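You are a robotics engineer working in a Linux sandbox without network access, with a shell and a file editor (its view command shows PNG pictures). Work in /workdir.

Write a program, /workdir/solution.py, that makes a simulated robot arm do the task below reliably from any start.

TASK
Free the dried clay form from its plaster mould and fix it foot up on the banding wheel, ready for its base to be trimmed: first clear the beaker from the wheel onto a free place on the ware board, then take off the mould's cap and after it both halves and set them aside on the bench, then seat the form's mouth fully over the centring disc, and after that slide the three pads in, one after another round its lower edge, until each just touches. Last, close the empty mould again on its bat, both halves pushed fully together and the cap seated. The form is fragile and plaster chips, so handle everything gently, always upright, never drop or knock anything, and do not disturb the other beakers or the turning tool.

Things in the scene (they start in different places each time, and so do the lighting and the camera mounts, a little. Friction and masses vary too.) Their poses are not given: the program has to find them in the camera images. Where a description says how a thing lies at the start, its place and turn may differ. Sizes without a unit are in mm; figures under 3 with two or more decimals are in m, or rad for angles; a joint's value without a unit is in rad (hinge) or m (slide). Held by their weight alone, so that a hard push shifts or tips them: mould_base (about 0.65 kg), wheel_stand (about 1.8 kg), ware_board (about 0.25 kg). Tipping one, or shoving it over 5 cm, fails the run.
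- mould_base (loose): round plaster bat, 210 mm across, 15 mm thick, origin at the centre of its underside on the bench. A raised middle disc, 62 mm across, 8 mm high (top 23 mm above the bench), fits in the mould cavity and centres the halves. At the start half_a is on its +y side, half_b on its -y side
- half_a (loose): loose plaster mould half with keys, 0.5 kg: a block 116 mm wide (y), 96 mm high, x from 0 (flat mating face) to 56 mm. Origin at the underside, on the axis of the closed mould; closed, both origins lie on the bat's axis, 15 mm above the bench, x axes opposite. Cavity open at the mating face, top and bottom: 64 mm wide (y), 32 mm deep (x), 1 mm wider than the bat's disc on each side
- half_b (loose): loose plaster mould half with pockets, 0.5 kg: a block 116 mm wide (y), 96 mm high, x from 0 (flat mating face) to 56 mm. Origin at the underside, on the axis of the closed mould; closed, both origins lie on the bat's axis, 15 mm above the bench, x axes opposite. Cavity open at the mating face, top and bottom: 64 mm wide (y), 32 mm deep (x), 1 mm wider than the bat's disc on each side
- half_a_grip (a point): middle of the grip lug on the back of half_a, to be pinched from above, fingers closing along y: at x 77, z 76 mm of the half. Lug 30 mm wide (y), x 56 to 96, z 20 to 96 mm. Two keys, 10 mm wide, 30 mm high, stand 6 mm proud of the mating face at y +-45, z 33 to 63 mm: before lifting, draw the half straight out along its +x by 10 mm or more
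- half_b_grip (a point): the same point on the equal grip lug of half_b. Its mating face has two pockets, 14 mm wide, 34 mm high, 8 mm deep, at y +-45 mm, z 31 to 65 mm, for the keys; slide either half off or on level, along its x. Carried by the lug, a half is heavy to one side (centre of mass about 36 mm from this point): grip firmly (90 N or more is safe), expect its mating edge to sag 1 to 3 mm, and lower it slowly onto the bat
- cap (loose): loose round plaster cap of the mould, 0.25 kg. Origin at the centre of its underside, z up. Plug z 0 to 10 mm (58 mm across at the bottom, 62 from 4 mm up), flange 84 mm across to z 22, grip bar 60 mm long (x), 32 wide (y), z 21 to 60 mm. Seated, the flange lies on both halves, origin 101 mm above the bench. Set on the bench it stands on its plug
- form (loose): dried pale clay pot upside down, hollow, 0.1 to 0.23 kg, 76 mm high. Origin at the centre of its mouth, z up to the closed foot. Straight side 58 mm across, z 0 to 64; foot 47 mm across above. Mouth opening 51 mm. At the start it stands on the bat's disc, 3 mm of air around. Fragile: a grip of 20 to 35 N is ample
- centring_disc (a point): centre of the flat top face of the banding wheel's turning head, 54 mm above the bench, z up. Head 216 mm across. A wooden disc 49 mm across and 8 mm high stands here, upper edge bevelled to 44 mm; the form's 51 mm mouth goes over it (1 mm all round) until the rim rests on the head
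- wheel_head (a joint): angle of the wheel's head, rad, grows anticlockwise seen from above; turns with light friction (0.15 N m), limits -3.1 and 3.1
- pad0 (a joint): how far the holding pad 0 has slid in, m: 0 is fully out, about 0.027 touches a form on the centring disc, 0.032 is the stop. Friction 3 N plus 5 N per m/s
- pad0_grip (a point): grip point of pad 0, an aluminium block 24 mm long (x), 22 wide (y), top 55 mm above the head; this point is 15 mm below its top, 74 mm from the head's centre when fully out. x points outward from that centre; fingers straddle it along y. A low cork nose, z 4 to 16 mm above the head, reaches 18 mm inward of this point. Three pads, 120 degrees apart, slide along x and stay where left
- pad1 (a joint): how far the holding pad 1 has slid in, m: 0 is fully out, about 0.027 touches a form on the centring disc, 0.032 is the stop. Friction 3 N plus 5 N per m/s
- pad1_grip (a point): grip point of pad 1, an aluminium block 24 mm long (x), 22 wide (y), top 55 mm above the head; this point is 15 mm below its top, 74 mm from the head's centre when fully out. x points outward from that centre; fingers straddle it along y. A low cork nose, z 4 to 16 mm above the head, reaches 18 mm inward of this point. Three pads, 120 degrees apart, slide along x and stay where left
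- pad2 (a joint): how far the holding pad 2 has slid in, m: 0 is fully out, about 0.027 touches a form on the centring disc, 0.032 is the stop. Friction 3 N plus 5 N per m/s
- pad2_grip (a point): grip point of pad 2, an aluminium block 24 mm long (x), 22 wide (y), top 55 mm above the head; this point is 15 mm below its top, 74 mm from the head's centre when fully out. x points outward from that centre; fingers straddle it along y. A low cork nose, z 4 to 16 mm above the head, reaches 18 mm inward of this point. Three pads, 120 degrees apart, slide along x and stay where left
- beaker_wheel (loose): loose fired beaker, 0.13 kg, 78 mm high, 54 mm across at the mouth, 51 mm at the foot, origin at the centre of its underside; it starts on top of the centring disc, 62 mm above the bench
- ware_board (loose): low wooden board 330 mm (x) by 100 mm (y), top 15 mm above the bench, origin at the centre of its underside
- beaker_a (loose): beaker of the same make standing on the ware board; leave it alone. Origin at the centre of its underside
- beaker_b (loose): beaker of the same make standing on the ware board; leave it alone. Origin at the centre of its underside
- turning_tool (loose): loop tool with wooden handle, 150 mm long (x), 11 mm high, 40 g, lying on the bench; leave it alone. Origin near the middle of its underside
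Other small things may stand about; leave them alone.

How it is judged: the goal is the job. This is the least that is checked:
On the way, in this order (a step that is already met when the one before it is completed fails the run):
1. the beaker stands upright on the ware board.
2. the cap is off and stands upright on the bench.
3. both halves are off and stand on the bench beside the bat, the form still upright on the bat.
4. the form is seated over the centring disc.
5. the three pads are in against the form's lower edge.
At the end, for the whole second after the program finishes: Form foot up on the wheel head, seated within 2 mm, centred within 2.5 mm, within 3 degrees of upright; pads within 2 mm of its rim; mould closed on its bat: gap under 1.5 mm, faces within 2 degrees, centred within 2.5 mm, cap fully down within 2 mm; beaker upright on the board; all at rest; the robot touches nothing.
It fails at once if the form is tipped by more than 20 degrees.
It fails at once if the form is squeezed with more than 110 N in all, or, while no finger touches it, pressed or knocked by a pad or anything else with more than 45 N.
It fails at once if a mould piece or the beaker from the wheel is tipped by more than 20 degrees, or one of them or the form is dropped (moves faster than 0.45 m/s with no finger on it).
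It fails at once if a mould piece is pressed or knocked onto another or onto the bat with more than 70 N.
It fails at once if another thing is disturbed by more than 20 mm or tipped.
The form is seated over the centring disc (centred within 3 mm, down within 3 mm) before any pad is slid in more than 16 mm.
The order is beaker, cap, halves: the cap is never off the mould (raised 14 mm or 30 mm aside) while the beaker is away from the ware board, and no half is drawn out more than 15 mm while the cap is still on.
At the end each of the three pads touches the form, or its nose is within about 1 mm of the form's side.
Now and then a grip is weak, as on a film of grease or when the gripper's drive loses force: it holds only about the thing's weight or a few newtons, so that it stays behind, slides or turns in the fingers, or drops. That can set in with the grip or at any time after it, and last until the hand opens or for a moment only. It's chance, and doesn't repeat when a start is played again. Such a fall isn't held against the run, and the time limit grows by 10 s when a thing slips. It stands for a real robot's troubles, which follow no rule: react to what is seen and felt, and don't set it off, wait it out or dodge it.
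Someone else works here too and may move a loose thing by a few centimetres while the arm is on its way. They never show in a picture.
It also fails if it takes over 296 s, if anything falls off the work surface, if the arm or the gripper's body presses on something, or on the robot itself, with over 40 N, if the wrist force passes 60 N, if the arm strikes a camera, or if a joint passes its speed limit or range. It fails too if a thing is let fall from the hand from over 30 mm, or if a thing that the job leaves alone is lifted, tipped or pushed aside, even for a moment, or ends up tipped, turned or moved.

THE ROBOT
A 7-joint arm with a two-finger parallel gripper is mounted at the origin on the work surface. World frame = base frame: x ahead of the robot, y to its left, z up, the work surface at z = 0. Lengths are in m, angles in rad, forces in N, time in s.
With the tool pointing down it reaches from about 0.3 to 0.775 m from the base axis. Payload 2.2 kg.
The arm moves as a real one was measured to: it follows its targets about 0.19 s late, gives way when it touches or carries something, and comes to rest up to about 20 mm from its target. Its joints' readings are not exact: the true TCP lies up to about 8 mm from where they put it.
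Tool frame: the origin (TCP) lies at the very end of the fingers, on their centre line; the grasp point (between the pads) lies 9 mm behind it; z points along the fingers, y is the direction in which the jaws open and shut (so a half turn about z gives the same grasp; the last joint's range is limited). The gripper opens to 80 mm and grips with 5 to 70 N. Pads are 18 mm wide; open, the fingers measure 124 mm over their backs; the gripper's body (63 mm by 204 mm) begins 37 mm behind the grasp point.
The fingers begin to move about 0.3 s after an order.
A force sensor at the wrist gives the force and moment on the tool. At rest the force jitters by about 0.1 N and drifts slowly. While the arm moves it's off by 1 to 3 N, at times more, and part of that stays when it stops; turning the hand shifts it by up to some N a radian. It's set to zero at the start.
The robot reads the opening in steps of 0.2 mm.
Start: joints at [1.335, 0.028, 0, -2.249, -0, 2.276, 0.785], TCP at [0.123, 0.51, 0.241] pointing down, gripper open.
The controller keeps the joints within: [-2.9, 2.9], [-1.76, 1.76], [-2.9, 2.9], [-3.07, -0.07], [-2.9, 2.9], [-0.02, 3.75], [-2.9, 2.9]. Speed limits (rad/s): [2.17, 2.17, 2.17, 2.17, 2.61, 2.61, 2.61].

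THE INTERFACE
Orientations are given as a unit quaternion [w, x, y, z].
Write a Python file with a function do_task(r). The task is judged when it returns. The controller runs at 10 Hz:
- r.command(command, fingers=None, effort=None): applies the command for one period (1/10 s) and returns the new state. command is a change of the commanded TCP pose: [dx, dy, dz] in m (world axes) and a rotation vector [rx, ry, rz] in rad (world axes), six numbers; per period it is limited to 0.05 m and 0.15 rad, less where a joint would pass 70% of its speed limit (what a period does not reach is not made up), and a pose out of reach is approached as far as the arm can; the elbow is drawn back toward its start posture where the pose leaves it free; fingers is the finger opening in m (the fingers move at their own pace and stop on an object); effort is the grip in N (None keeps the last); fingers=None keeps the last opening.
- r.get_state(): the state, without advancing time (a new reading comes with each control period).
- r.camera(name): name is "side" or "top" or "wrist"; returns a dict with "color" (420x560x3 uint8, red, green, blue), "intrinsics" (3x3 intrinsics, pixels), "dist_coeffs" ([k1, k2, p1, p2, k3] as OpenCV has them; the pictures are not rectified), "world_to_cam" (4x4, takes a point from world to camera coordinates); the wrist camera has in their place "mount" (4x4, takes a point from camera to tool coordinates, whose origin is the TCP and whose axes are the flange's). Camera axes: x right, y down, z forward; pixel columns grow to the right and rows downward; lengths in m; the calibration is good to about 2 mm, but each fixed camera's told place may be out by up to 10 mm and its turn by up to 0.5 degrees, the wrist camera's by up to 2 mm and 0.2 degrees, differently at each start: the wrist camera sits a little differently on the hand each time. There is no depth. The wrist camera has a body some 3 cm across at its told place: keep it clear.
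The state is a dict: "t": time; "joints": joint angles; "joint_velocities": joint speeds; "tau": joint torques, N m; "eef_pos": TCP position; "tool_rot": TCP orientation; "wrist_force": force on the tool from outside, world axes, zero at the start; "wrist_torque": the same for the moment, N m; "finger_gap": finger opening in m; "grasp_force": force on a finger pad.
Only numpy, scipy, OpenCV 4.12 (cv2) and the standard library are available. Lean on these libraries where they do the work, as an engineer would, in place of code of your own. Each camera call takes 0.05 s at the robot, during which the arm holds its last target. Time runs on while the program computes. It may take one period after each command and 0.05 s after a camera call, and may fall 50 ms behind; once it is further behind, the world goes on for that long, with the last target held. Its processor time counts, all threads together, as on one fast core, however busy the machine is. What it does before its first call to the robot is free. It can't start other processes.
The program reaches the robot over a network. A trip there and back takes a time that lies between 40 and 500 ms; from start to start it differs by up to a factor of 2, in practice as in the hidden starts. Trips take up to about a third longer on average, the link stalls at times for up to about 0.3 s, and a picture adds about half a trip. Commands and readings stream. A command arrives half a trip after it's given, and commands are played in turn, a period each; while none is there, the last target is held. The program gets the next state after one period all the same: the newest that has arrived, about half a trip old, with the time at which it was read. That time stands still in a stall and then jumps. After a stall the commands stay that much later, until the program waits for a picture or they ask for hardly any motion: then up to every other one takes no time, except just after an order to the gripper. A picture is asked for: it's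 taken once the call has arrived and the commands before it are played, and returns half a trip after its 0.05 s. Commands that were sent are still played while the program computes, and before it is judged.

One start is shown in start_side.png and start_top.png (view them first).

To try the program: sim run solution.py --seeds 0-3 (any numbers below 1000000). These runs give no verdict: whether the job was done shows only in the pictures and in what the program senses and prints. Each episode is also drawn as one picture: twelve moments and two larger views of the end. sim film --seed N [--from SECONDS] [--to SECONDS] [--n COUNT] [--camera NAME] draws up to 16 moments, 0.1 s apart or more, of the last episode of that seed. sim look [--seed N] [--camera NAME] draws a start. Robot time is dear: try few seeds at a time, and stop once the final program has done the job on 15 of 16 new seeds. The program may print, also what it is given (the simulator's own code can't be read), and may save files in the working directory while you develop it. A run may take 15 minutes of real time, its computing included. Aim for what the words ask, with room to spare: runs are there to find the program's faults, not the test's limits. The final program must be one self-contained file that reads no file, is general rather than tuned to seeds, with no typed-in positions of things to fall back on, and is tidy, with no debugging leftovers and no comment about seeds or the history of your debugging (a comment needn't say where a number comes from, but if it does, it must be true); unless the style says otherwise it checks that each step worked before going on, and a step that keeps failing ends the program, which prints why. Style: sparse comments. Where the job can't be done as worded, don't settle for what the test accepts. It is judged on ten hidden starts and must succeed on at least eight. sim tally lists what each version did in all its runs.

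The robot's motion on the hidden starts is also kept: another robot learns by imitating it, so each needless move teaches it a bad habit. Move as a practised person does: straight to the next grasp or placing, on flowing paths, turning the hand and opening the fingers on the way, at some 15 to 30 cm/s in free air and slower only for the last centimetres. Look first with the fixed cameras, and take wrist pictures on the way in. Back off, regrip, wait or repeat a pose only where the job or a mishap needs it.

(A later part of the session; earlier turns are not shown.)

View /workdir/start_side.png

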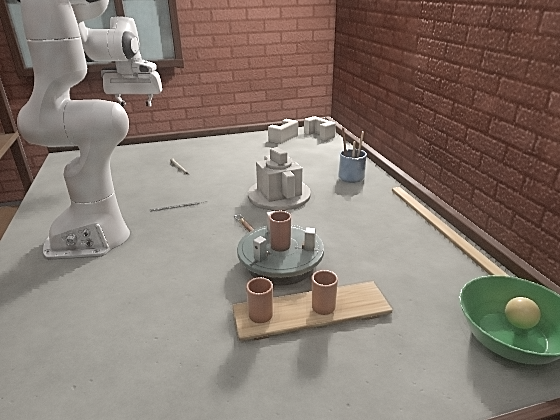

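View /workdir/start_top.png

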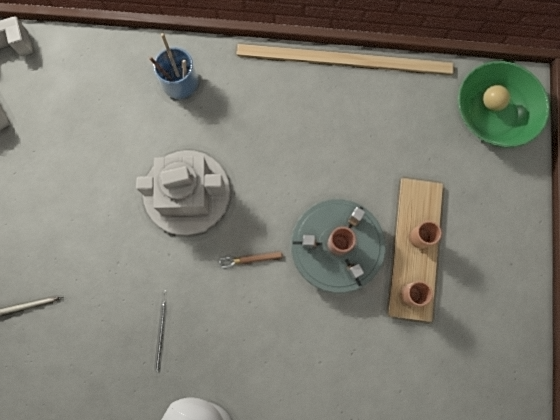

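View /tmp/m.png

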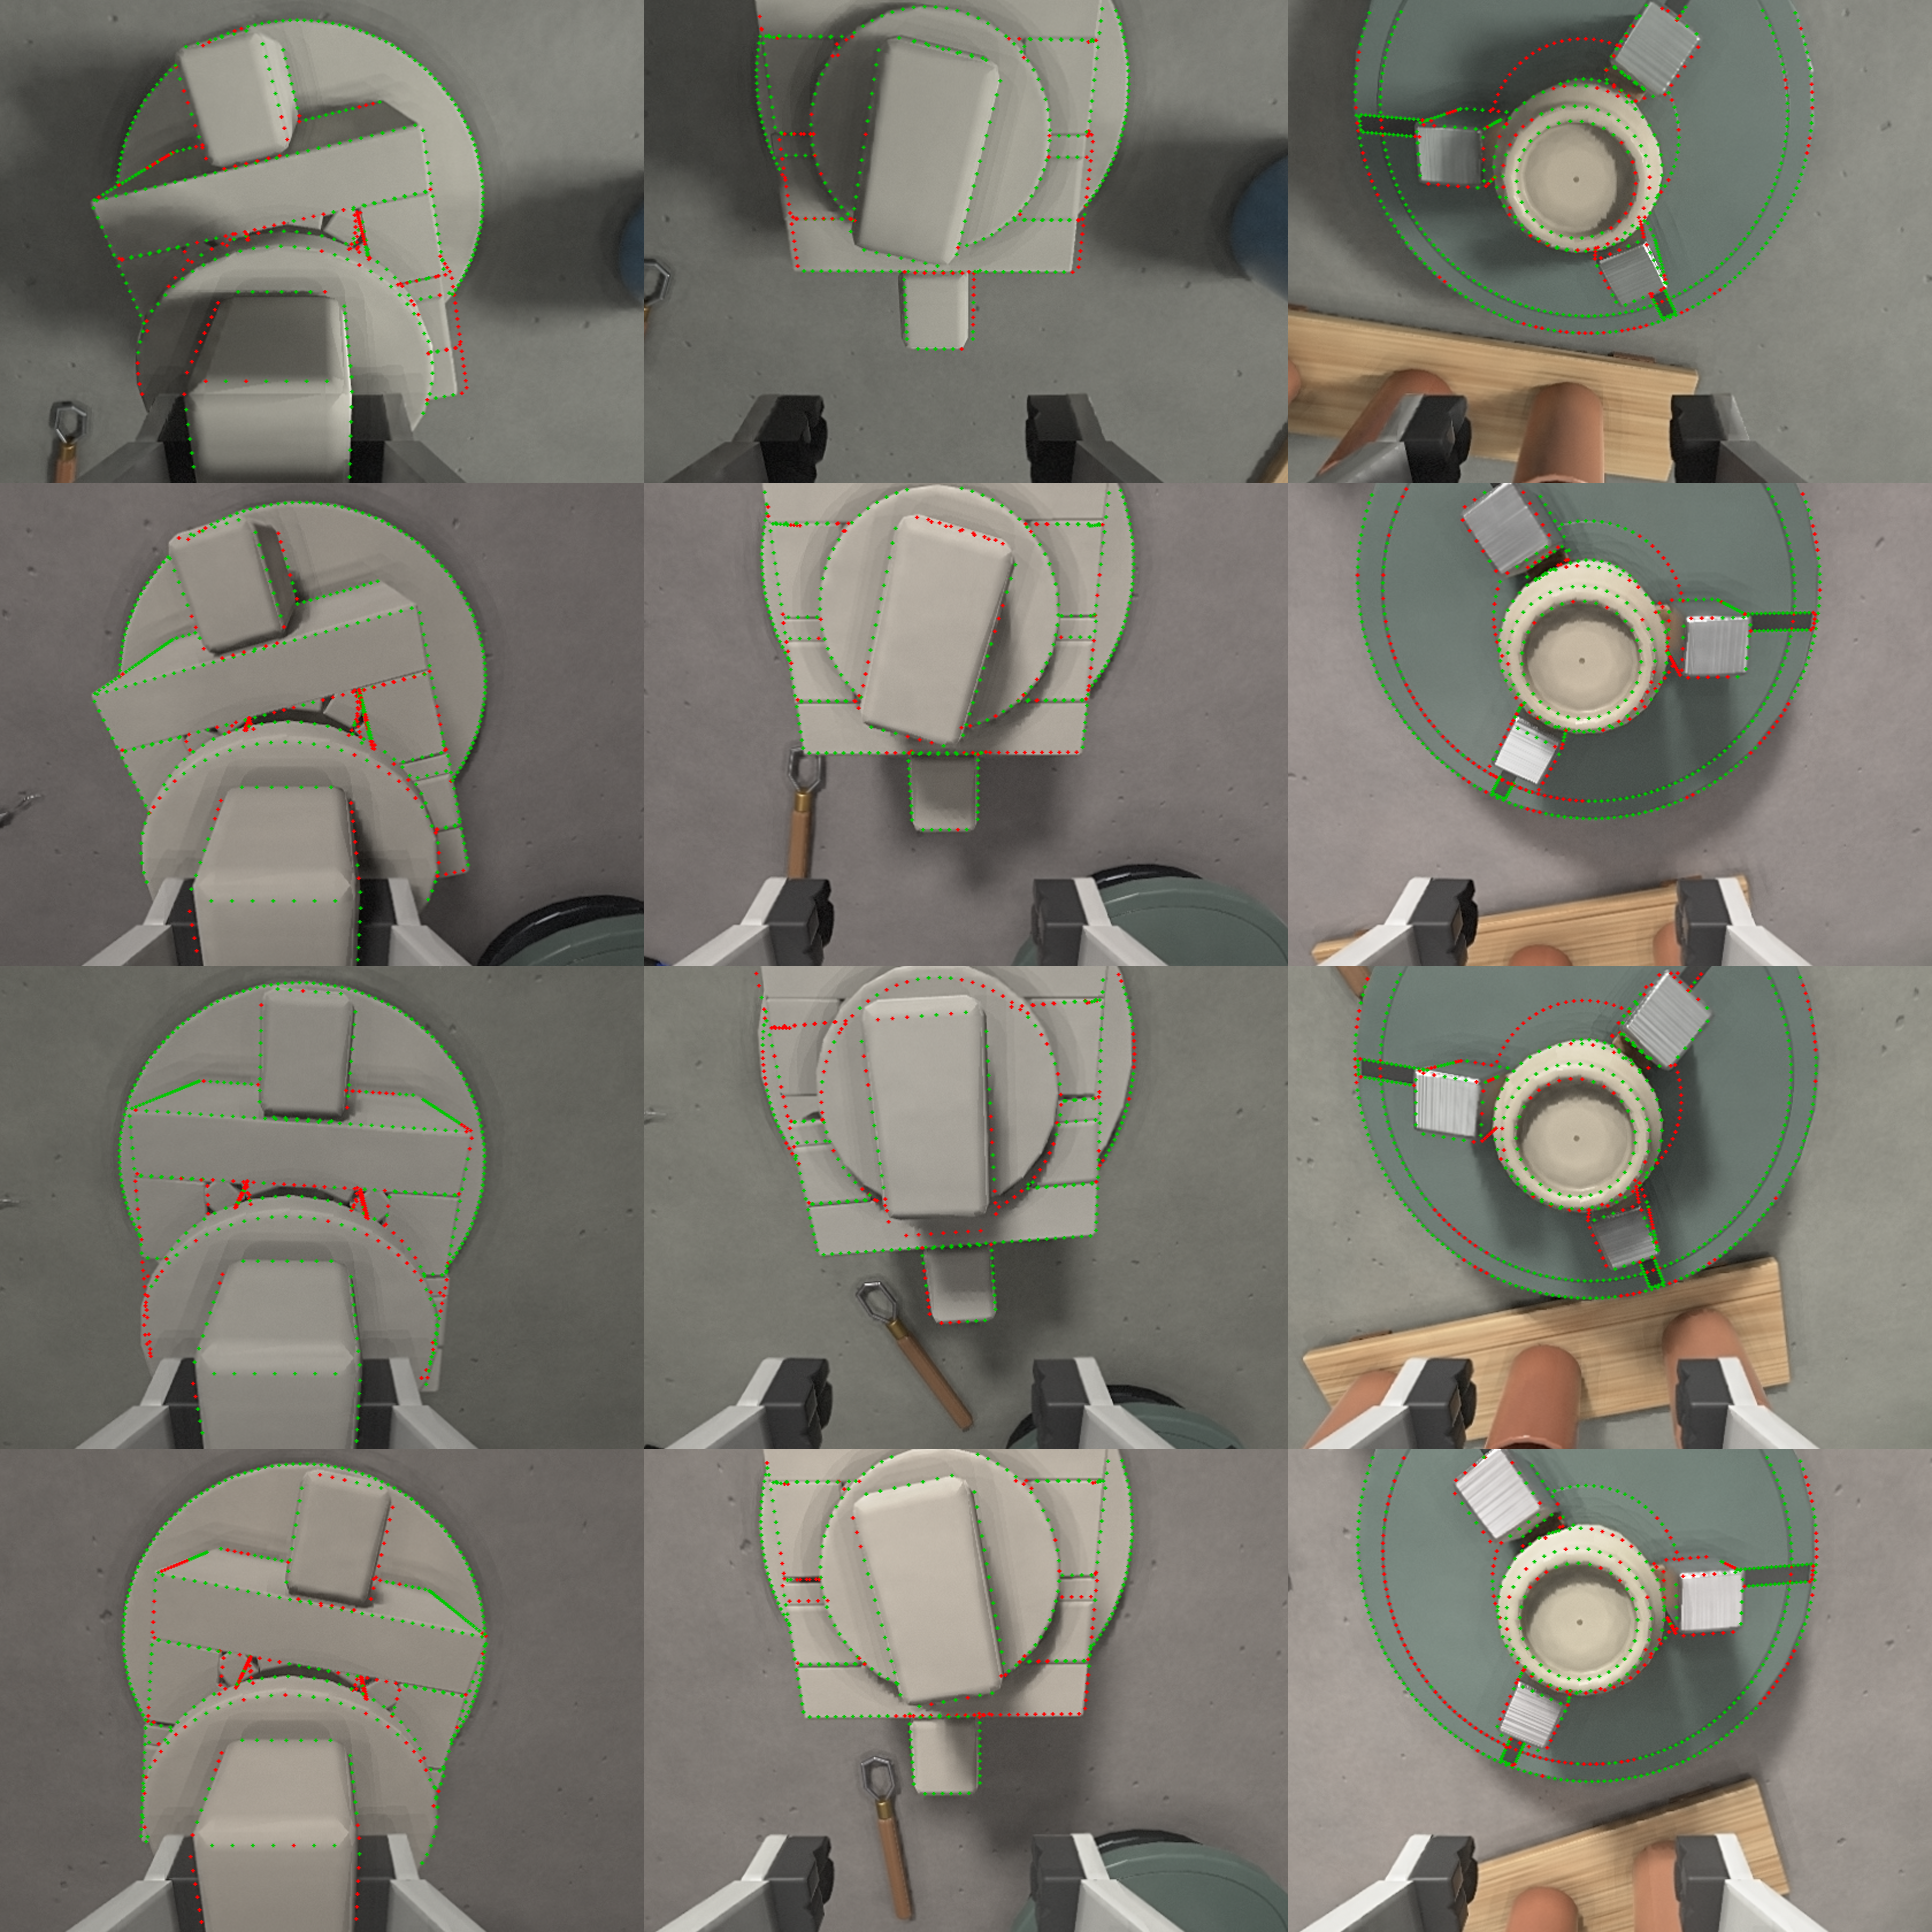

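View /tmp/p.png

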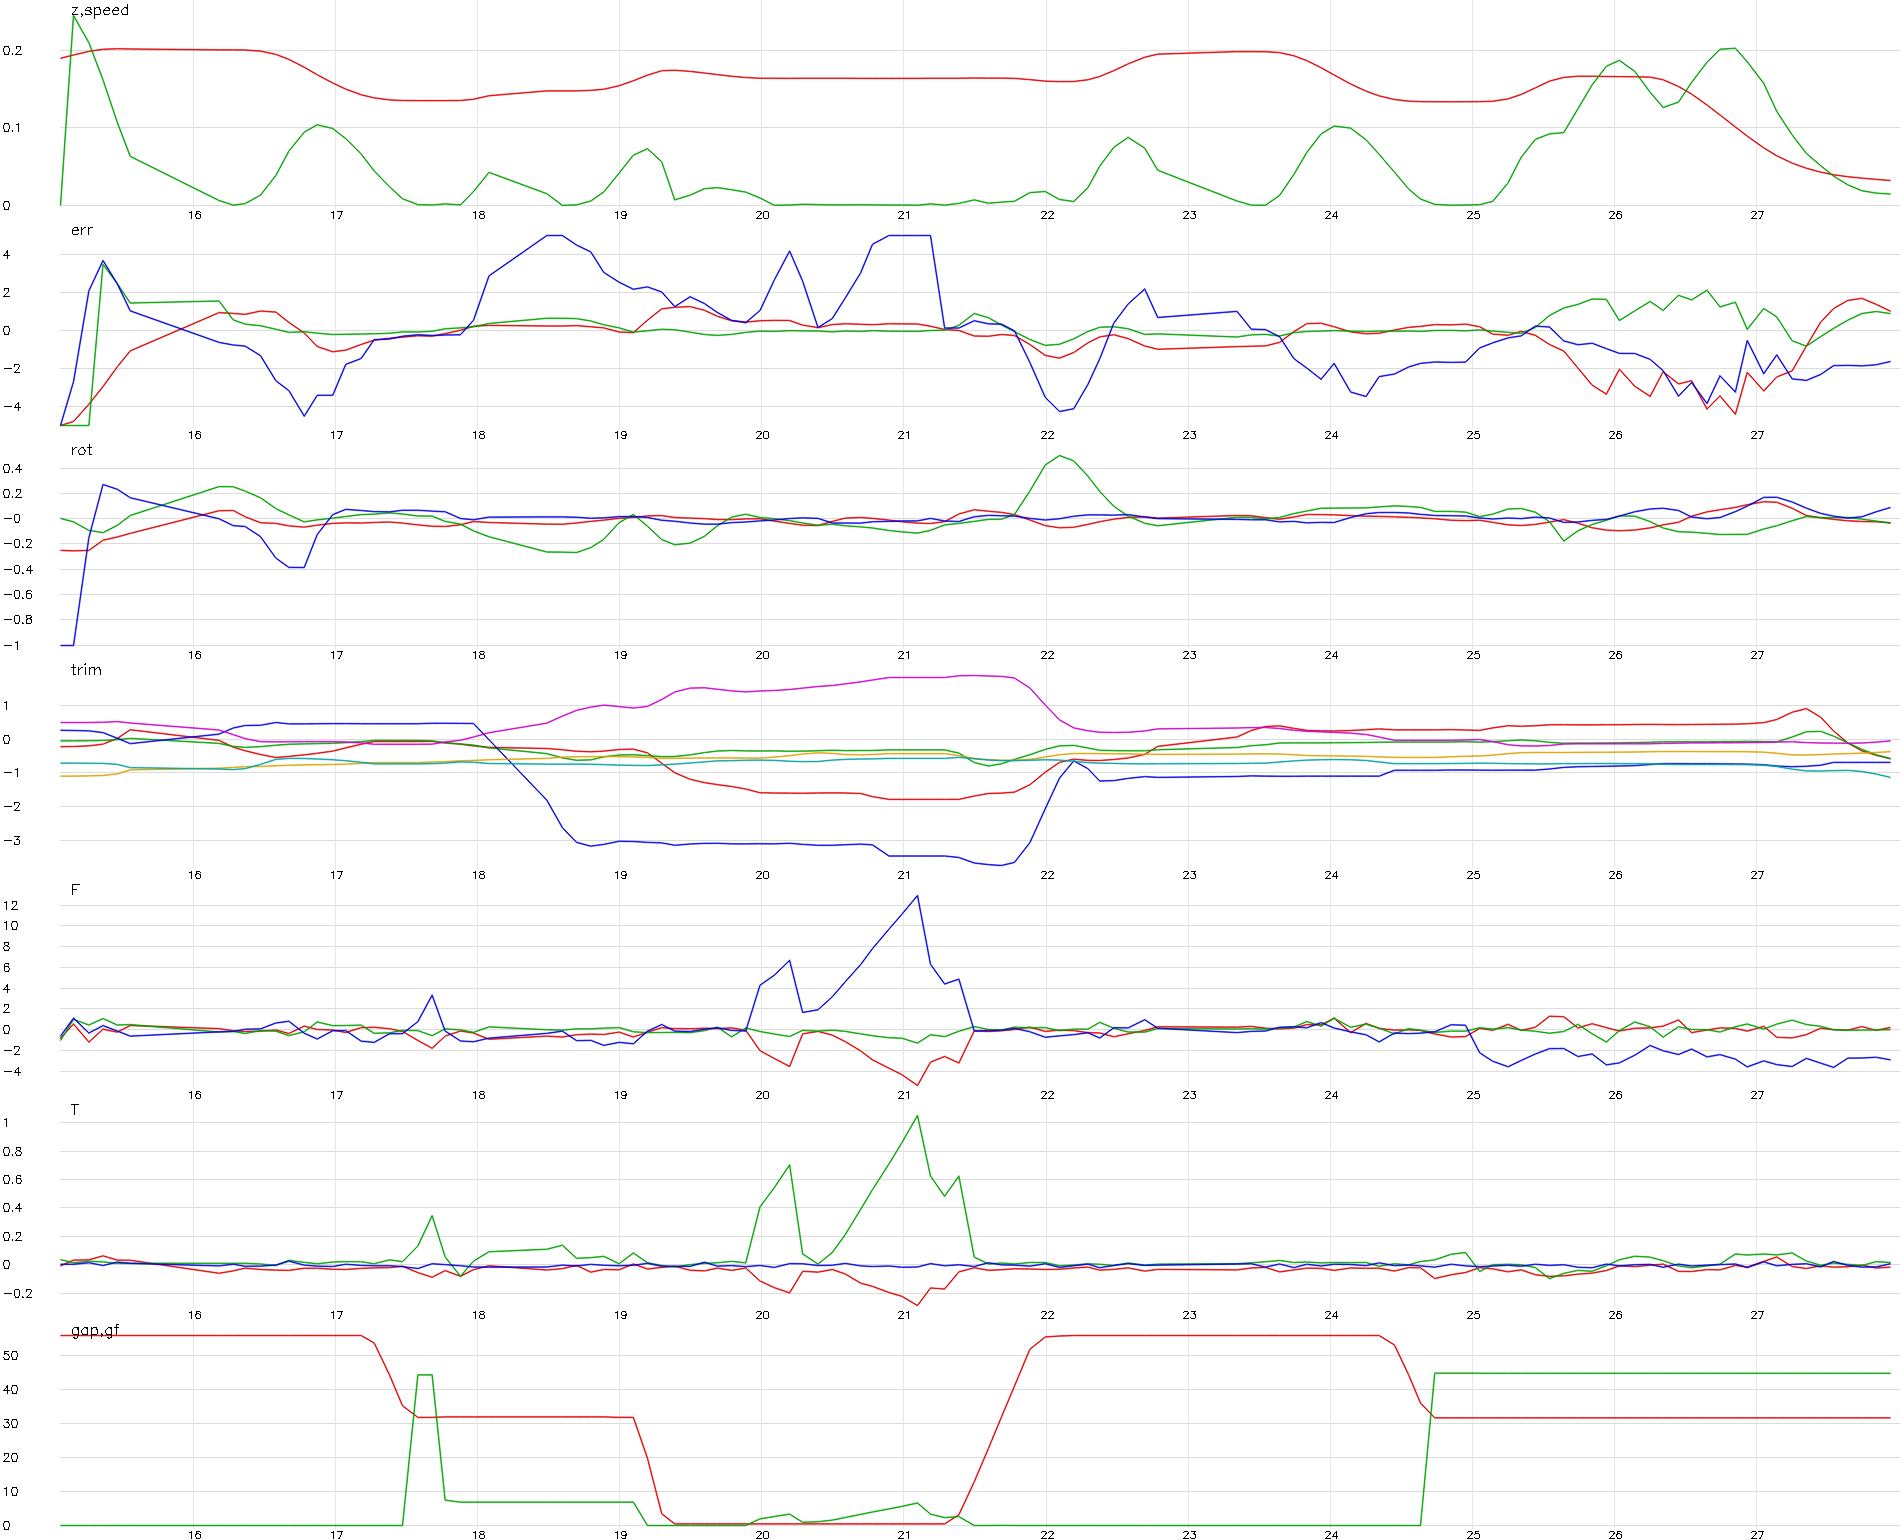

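```bash
cd /workdir; python3 dev/show.py 3 ev 68 101 | grep -v misread;  python3 dev/show.py 3 p 72 92; python3 dev/show.py 3 v 17 18 19 20 21 22 23 24 28; python3 dev/show.py 1 ev 60 86 | grep -v misread
```

View /tmp/m.png

View /tmp/p.png

```text
70.0 VIEW 17 v=[ 2. -0.  2.  1.  5. -7.]
70.0   find half b 0.74 [635.9 -25.0 3.0 | -0.51 0.03 -87.5] d=[-1.0 -0.9 -0.2 | -0.51 0.03 -0.3]
71.6 pick -> [73.9 0.0 -67.6 | 0.00 0.00 -180.0] gap 29.7
74.1 VIEW 18 v=[ 1.  1.  1.  0. -5. -2.]
74.1   fit half b 0.77 [491.1 71.8 45.4 | -0.73 -0.14 -87.5] d=[-0.0 0.8 0.1 | -0.68 -0.05 0.0]
74.1   fit_from half b 0.78 [491.1 71.8 45.5 | -0.81 -0.13 -87.5] d=[0.0 -0.0 0.1 | -0.07 0.01 -0.0]
74.1 measure_in_hand -> [74.7 -0.0 -67.5 | -0.02 0.68 -180.0] gap 29.7
74.1   find bat 0.78 [487.4 111.6 1.6 | 0.00 0.07 92.3] d=[-1.9 0.8 -0.2 | 0.00 0.07 0.0]
75.7 touch_down -> 0.9 mm
75.9 VIEW 19 v=[-1. -0. -1. -1.  3.  0.]
75.9   fit half b 0.77 [489.4 95.6 17.7 | -0.00 -0.19 -87.6] d=[-0.0 -0.0 0.2 | 0.02 -0.01 0.0]
75.9   fit_from half b 0.77 [489.4 95.6 17.7 | -0.03 -0.19 -87.6] d=[-0.0 -0.0 0.0 | -0.03 0.00 -0.0]
75.9 measure_in_hand -> [74.7 0.0 -67.3 | -0.03 0.66 -180.0] gap 29.7
75.9   find bat 0.72 [488.2 111.9 1.1 | 0.00 -0.11 92.3] d=[0.8 0.2 -0.5 | 0.00 -0.11 0.0]
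78.5 VIEW 20 v=[-2.  0. -1. -1.  5.  2.]
78.5   fit_from half b 0.80 [488.6 112.5 17.5 | -0.22 -0.28 -87.6] d=[0.3 -0.4 -0.4 | -0.22 -0.28 0.0]
78.5   fit bat 0.74 [488.3 112.0 0.9 | 0.01 -0.13 92.3] d=[0.1 0.2 -0.2 | 0.01 -0.05 0.0]
81.2 VIEW 21 v=[  5.  -5.  -0. -13.  -5. -10.]
81.2   find half a 0.67 [487.0 246.5 3.2 | -0.60 -0.15 92.0] d=[0.3 -1.7 -0.8 | -0.60 -0.15 -0.0]
82.8 pick -> [-75.8 0.0 -65.9 | 0.00 0.00 0.0] gap 29.7
84.9 VIEW 22 v=[ 1.  1.  1.  7. -3. 10.]
84.9   fit half a 0.67 [486.6 153.1 37.1 | 0.76 0.03 92.2] d=[-0.3 1.9 0.0 | 0.87 0.04 -0.0]
84.9   fit_from half a 0.68 [486.8 152.1 37.1 | -0.51 -0.04 92.2] d=[0.2 -0.9 0.0 | -1.26 -0.07 0.0]
84.9 measure_in_hand -> [-73.9 0.2 -65.9 | 0.00 -0.87 -0.0] gap 29.7
84.9   find bat+half b 0.71 [490.6 110.3 3.9 | 0.09 0.08 78.1] d=[2.3 -1.7 3.1 | 0.08 0.09 -14.2]
87.1 touch_down -> -0.1 mm
87.4 VIEW 23 v=[-0.  1. -0.  0. -1.  2.]
87.4   fit half a 0.64 [494.3 125.4 19.0 | 0.02 -0.04 78.0] d=[-0.3 -0.2 0.2 | 0.01 0.00 -0.0]
87.4   fit_from half a 0.65 [494.3 125.5 19.0 | 0.03 -0.04 78.0] d=[-0.0 0.0 -0.0 | 0.01 -0.00 -0.0]
87.4 measure_in_hand -> [-74.2 0.5 -65.7 | 0.01 -0.88 -0.1] gap 29.7
87.4   find bat+half b 0.65 [490.0 110.9 3.4 | 0.12 0.02 78.1] d=[-0.7 0.6 -0.6 | 0.12 0.02 -0.0]
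90.2 VIEW 24 v=[-1. -4. -1. -2.  6. -6.]
90.2   fit_from half a 0.67 [490.0 109.4 18.9 | -0.82 -0.10 78.2] d=[0.0 0.1 -0.2 | -0.82 -0.10 -0.0]
90.2   fit bat 0.62 [490.0 111.3 3.3 | 0.11 -0.00 78.1] d=[-0.0 0.4 -0.2 | 0.01 -0.02 -0.0]
92.5 VIEW 25 v=[ 0.  1. -5.  5. -4. -1.]
92.5   find cap 0.66 [313.6 228.2 0.9 | -0.23 0.01 82.0] d=[0.6 -0.5 1.0 | -0.23 0.01 1.7]
92.5   fit_from cap 0.66 [313.6 228.2 0.9 | -0.28 0.01 82.1] d=[0.0 -0.0 0.1 | -0.05 0.00 0.0]
94.1 pick -> [-0.8 0.0 -33.5 | 0.00 0.00 0.0] gap 31.9
96.8 VIEW 26 v=[ 0.  0. -0. -1.  3.  7.]
96.8   fit cap 0.55 [491.1 111.5 140.5 | -1.19 0.16 82.0] d=[-0.1 0.6 0.1 | -1.20 0.17 0.0]
96.8   fit_from cap 0.64 [491.6 113.3 138.2 | 5.77 -0.82 82.0] d=[0.5 1.8 -2.3 | 6.96 -0.98 -0.0]
96.8 measure_in_hand -> [-0.2 0.2 -33.4 | 0.00 1.21 0.0] gap 31.9
96.8   find bat+half a+half b 0.64 [489.2 110.1 2.0 | -0.03 0.31 78.2] d=[-0.8 -1.1 -1.2 | -0.03 0.31 0.0]
96.8   fit half a 0.60 [489.5 108.4 17.9 | -0.95 0.16 78.2] d=[0.0 0.1 0.2 | 0.00 0.01 -0.0]
96.8   fit half b 0.26 [490.2 110.6 18.8 | -0.29 0.18 -101.8] d=[0.3 0.5 0.0 | -0.00 0.00 -0.0]
98.5 touch_down -> -0.4 mm
99.2 VIEW 27 v=[-0. -1. -1.  0.  2. -1.]
99.2   fit_from cap 0.51 [490.0 111.1 102.1 | -0.14 0.07 82.3] d=[-0.3 0.3 -1.8 | -0.14 0.07 0.2]
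63.9 VIEW 15 v=[ 1. -2.  1. -1.  3. -9.]
63.9   find half b 0.69 [628.1 47.3 3.7 | -0.34 -0.26 -77.0] d=[-0.4 -0.7 -0.3 | -0.34 -0.26 -0.4]
65.5 pick -> [74.6 0.0 -67.8 | 0.00 0.00 -180.0] gap 29.7
67.3 VIEW 16 v=[ 1.  1.  1.  1. -3. -6.]
67.3   fit half b 0.73 [603.5 129.5 44.3 | -0.70 -0.14 -77.1] d=[-0.2 0.0 -0.2 | -0.69 -0.16 0.1]
67.3   fit_from half b 0.74 [603.7 129.5 44.3 | -0.68 -0.13 -77.2] d=[0.2 0.0 -0.1 | 0.02 0.01 -0.0]
67.3 measure_in_hand -> [74.7 0.2 -68.0 | -0.01 0.70 -179.9] gap 29.7
67.3   find bat 0.79 [593.8 168.9 2.8 | -0.04 0.07 102.9] d=[-1.1 0.5 0.3 | -0.04 0.07 0.0]
68.7 touch_down -> 1.4 mm
69.0 VIEW 17 v=[-1.  0. -1.  1.  2. -1.]
69.0   fit half b 0.68 [598.1 153.4 19.4 | 0.16 -0.09 -77.2] d=[-0.2 0.3 0.2 | 0.17 0.03 0.0]
69.0   fit_from half b 0.71 [598.3 152.5 18.9 | -0.38 -0.21 -77.2] d=[0.2 -1.0 -0.5 | -0.54 -0.12 -0.0]
69.0 measure_in_hand -> [75.0 0.3 -67.8 | -0.01 0.53 -179.9] gap 29.7
69.0   find bat 0.72 [594.2 169.3 2.5 | 0.02 -0.12 102.9] d=[0.4 0.4 -0.2 | 0.02 -0.12 -0.0]
71.5 VIEW 18 v=[-1.  0. -1. -1.  1.  2.]
71.5   fit_from half b 0.72 [594.0 170.4 19.3 | -0.00 0.18 -77.4] d=[-0.1 0.1 0.1 | -0.00 0.18 -0.1]
71.5   fit bat 0.46 [594.3 168.3 2.4 | 0.02 -0.12 102.9] d=[0.2 -1.0 -0.2 | 0.01 -0.02 0.0]
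74.1 VIEW 19 v=[ 3. -3. -0. -3.  1. -8.]
74.1   find half a 0.68 [574.8 301.8 4.3 | -0.17 -0.15 102.5] d=[-0.0 -0.5 0.0 | -0.17 -0.15 -0.2]
75.8 pick -> [-75.2 0.0 -67.4 | 0.00 0.00 0.0] gap 29.7
77.6 VIEW 20 v=[ 1. -0.  1.  1. -4.  5.]
77.6   fit half a 0.74 [585.3 208.1 44.1 | -0.02 0.04 102.5] d=[-0.3 1.0 -0.9 | 0.02 -0.00 0.0]
77.6   fit_from half a 0.73 [585.3 208.0 43.9 | -0.00 0.04 102.5] d=[0.0 -0.1 -0.2 | 0.01 -0.00 0.0]
77.6 measure_in_hand -> [-74.1 0.1 -68.3 | -0.01 -0.02 0.0] gap 29.7
77.6   find bat+half b 0.61 [597.0 169.0 2.6 | -0.05 0.10 102.9] d=[2.6 0.7 0.2 | -0.05 0.10 0.0]
79.2 touch_down -> 0.7 mm
79.5 VIEW 21 v=[-0. -0. -0. -1. -0. -0.]
79.5   fit half a 0.67 [594.0 184.1 19.0 | -0.57 -0.18 102.6] d=[0.2 -0.8 0.9 | -0.60 -0.14 -0.0]
79.5   fit_from half a 0.67 [594.0 184.1 19.0 | -0.58 -0.19 102.6] d=[0.0 -0.0 0.0 | -0.01 -0.00 0.0]
79.5 measure_in_hand -> [-74.9 0.1 -67.4 | -0.01 0.60 0.0] gap 29.7
79.5   find bat+half b 0.61 [596.1 169.6 3.3 | -0.10 0.02 104.3] d=[-0.9 0.6 0.7 | -0.10 0.03 1.4]
82.2 VIEW 22 v=[ 1.  0.  2.  2. -4. -2.]
82.2   fit_from half a 0.66 [596.2 167.9 18.8 | -0.60 -0.35 103.9] d=[-0.2 0.4 -0.4 | -0.60 -0.35 -0.1]
82.2   fit bat 0.64 [595.8 169.3 3.2 | -0.11 0.04 104.3] d=[-0.3 -0.3 -0.1 | -0.03 0.02 -0.0]
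84.6 VIEW 23 v=[ 1.  1.  0.  1. -3. -2.]
84.6   find cap 0.73 [404.3 256.0 1.3 | -0.17 -0.03 90.9] d=[0.1 0.2 0.6 | -0.17 -0.03 -0.1]
84.6   fit_from cap 0.73 [404.3 256.0 1.3 | -0.21 -0.03 90.9] d=[0.0 -0.0 0.0 | -0.04 -0.01 0.0]
```

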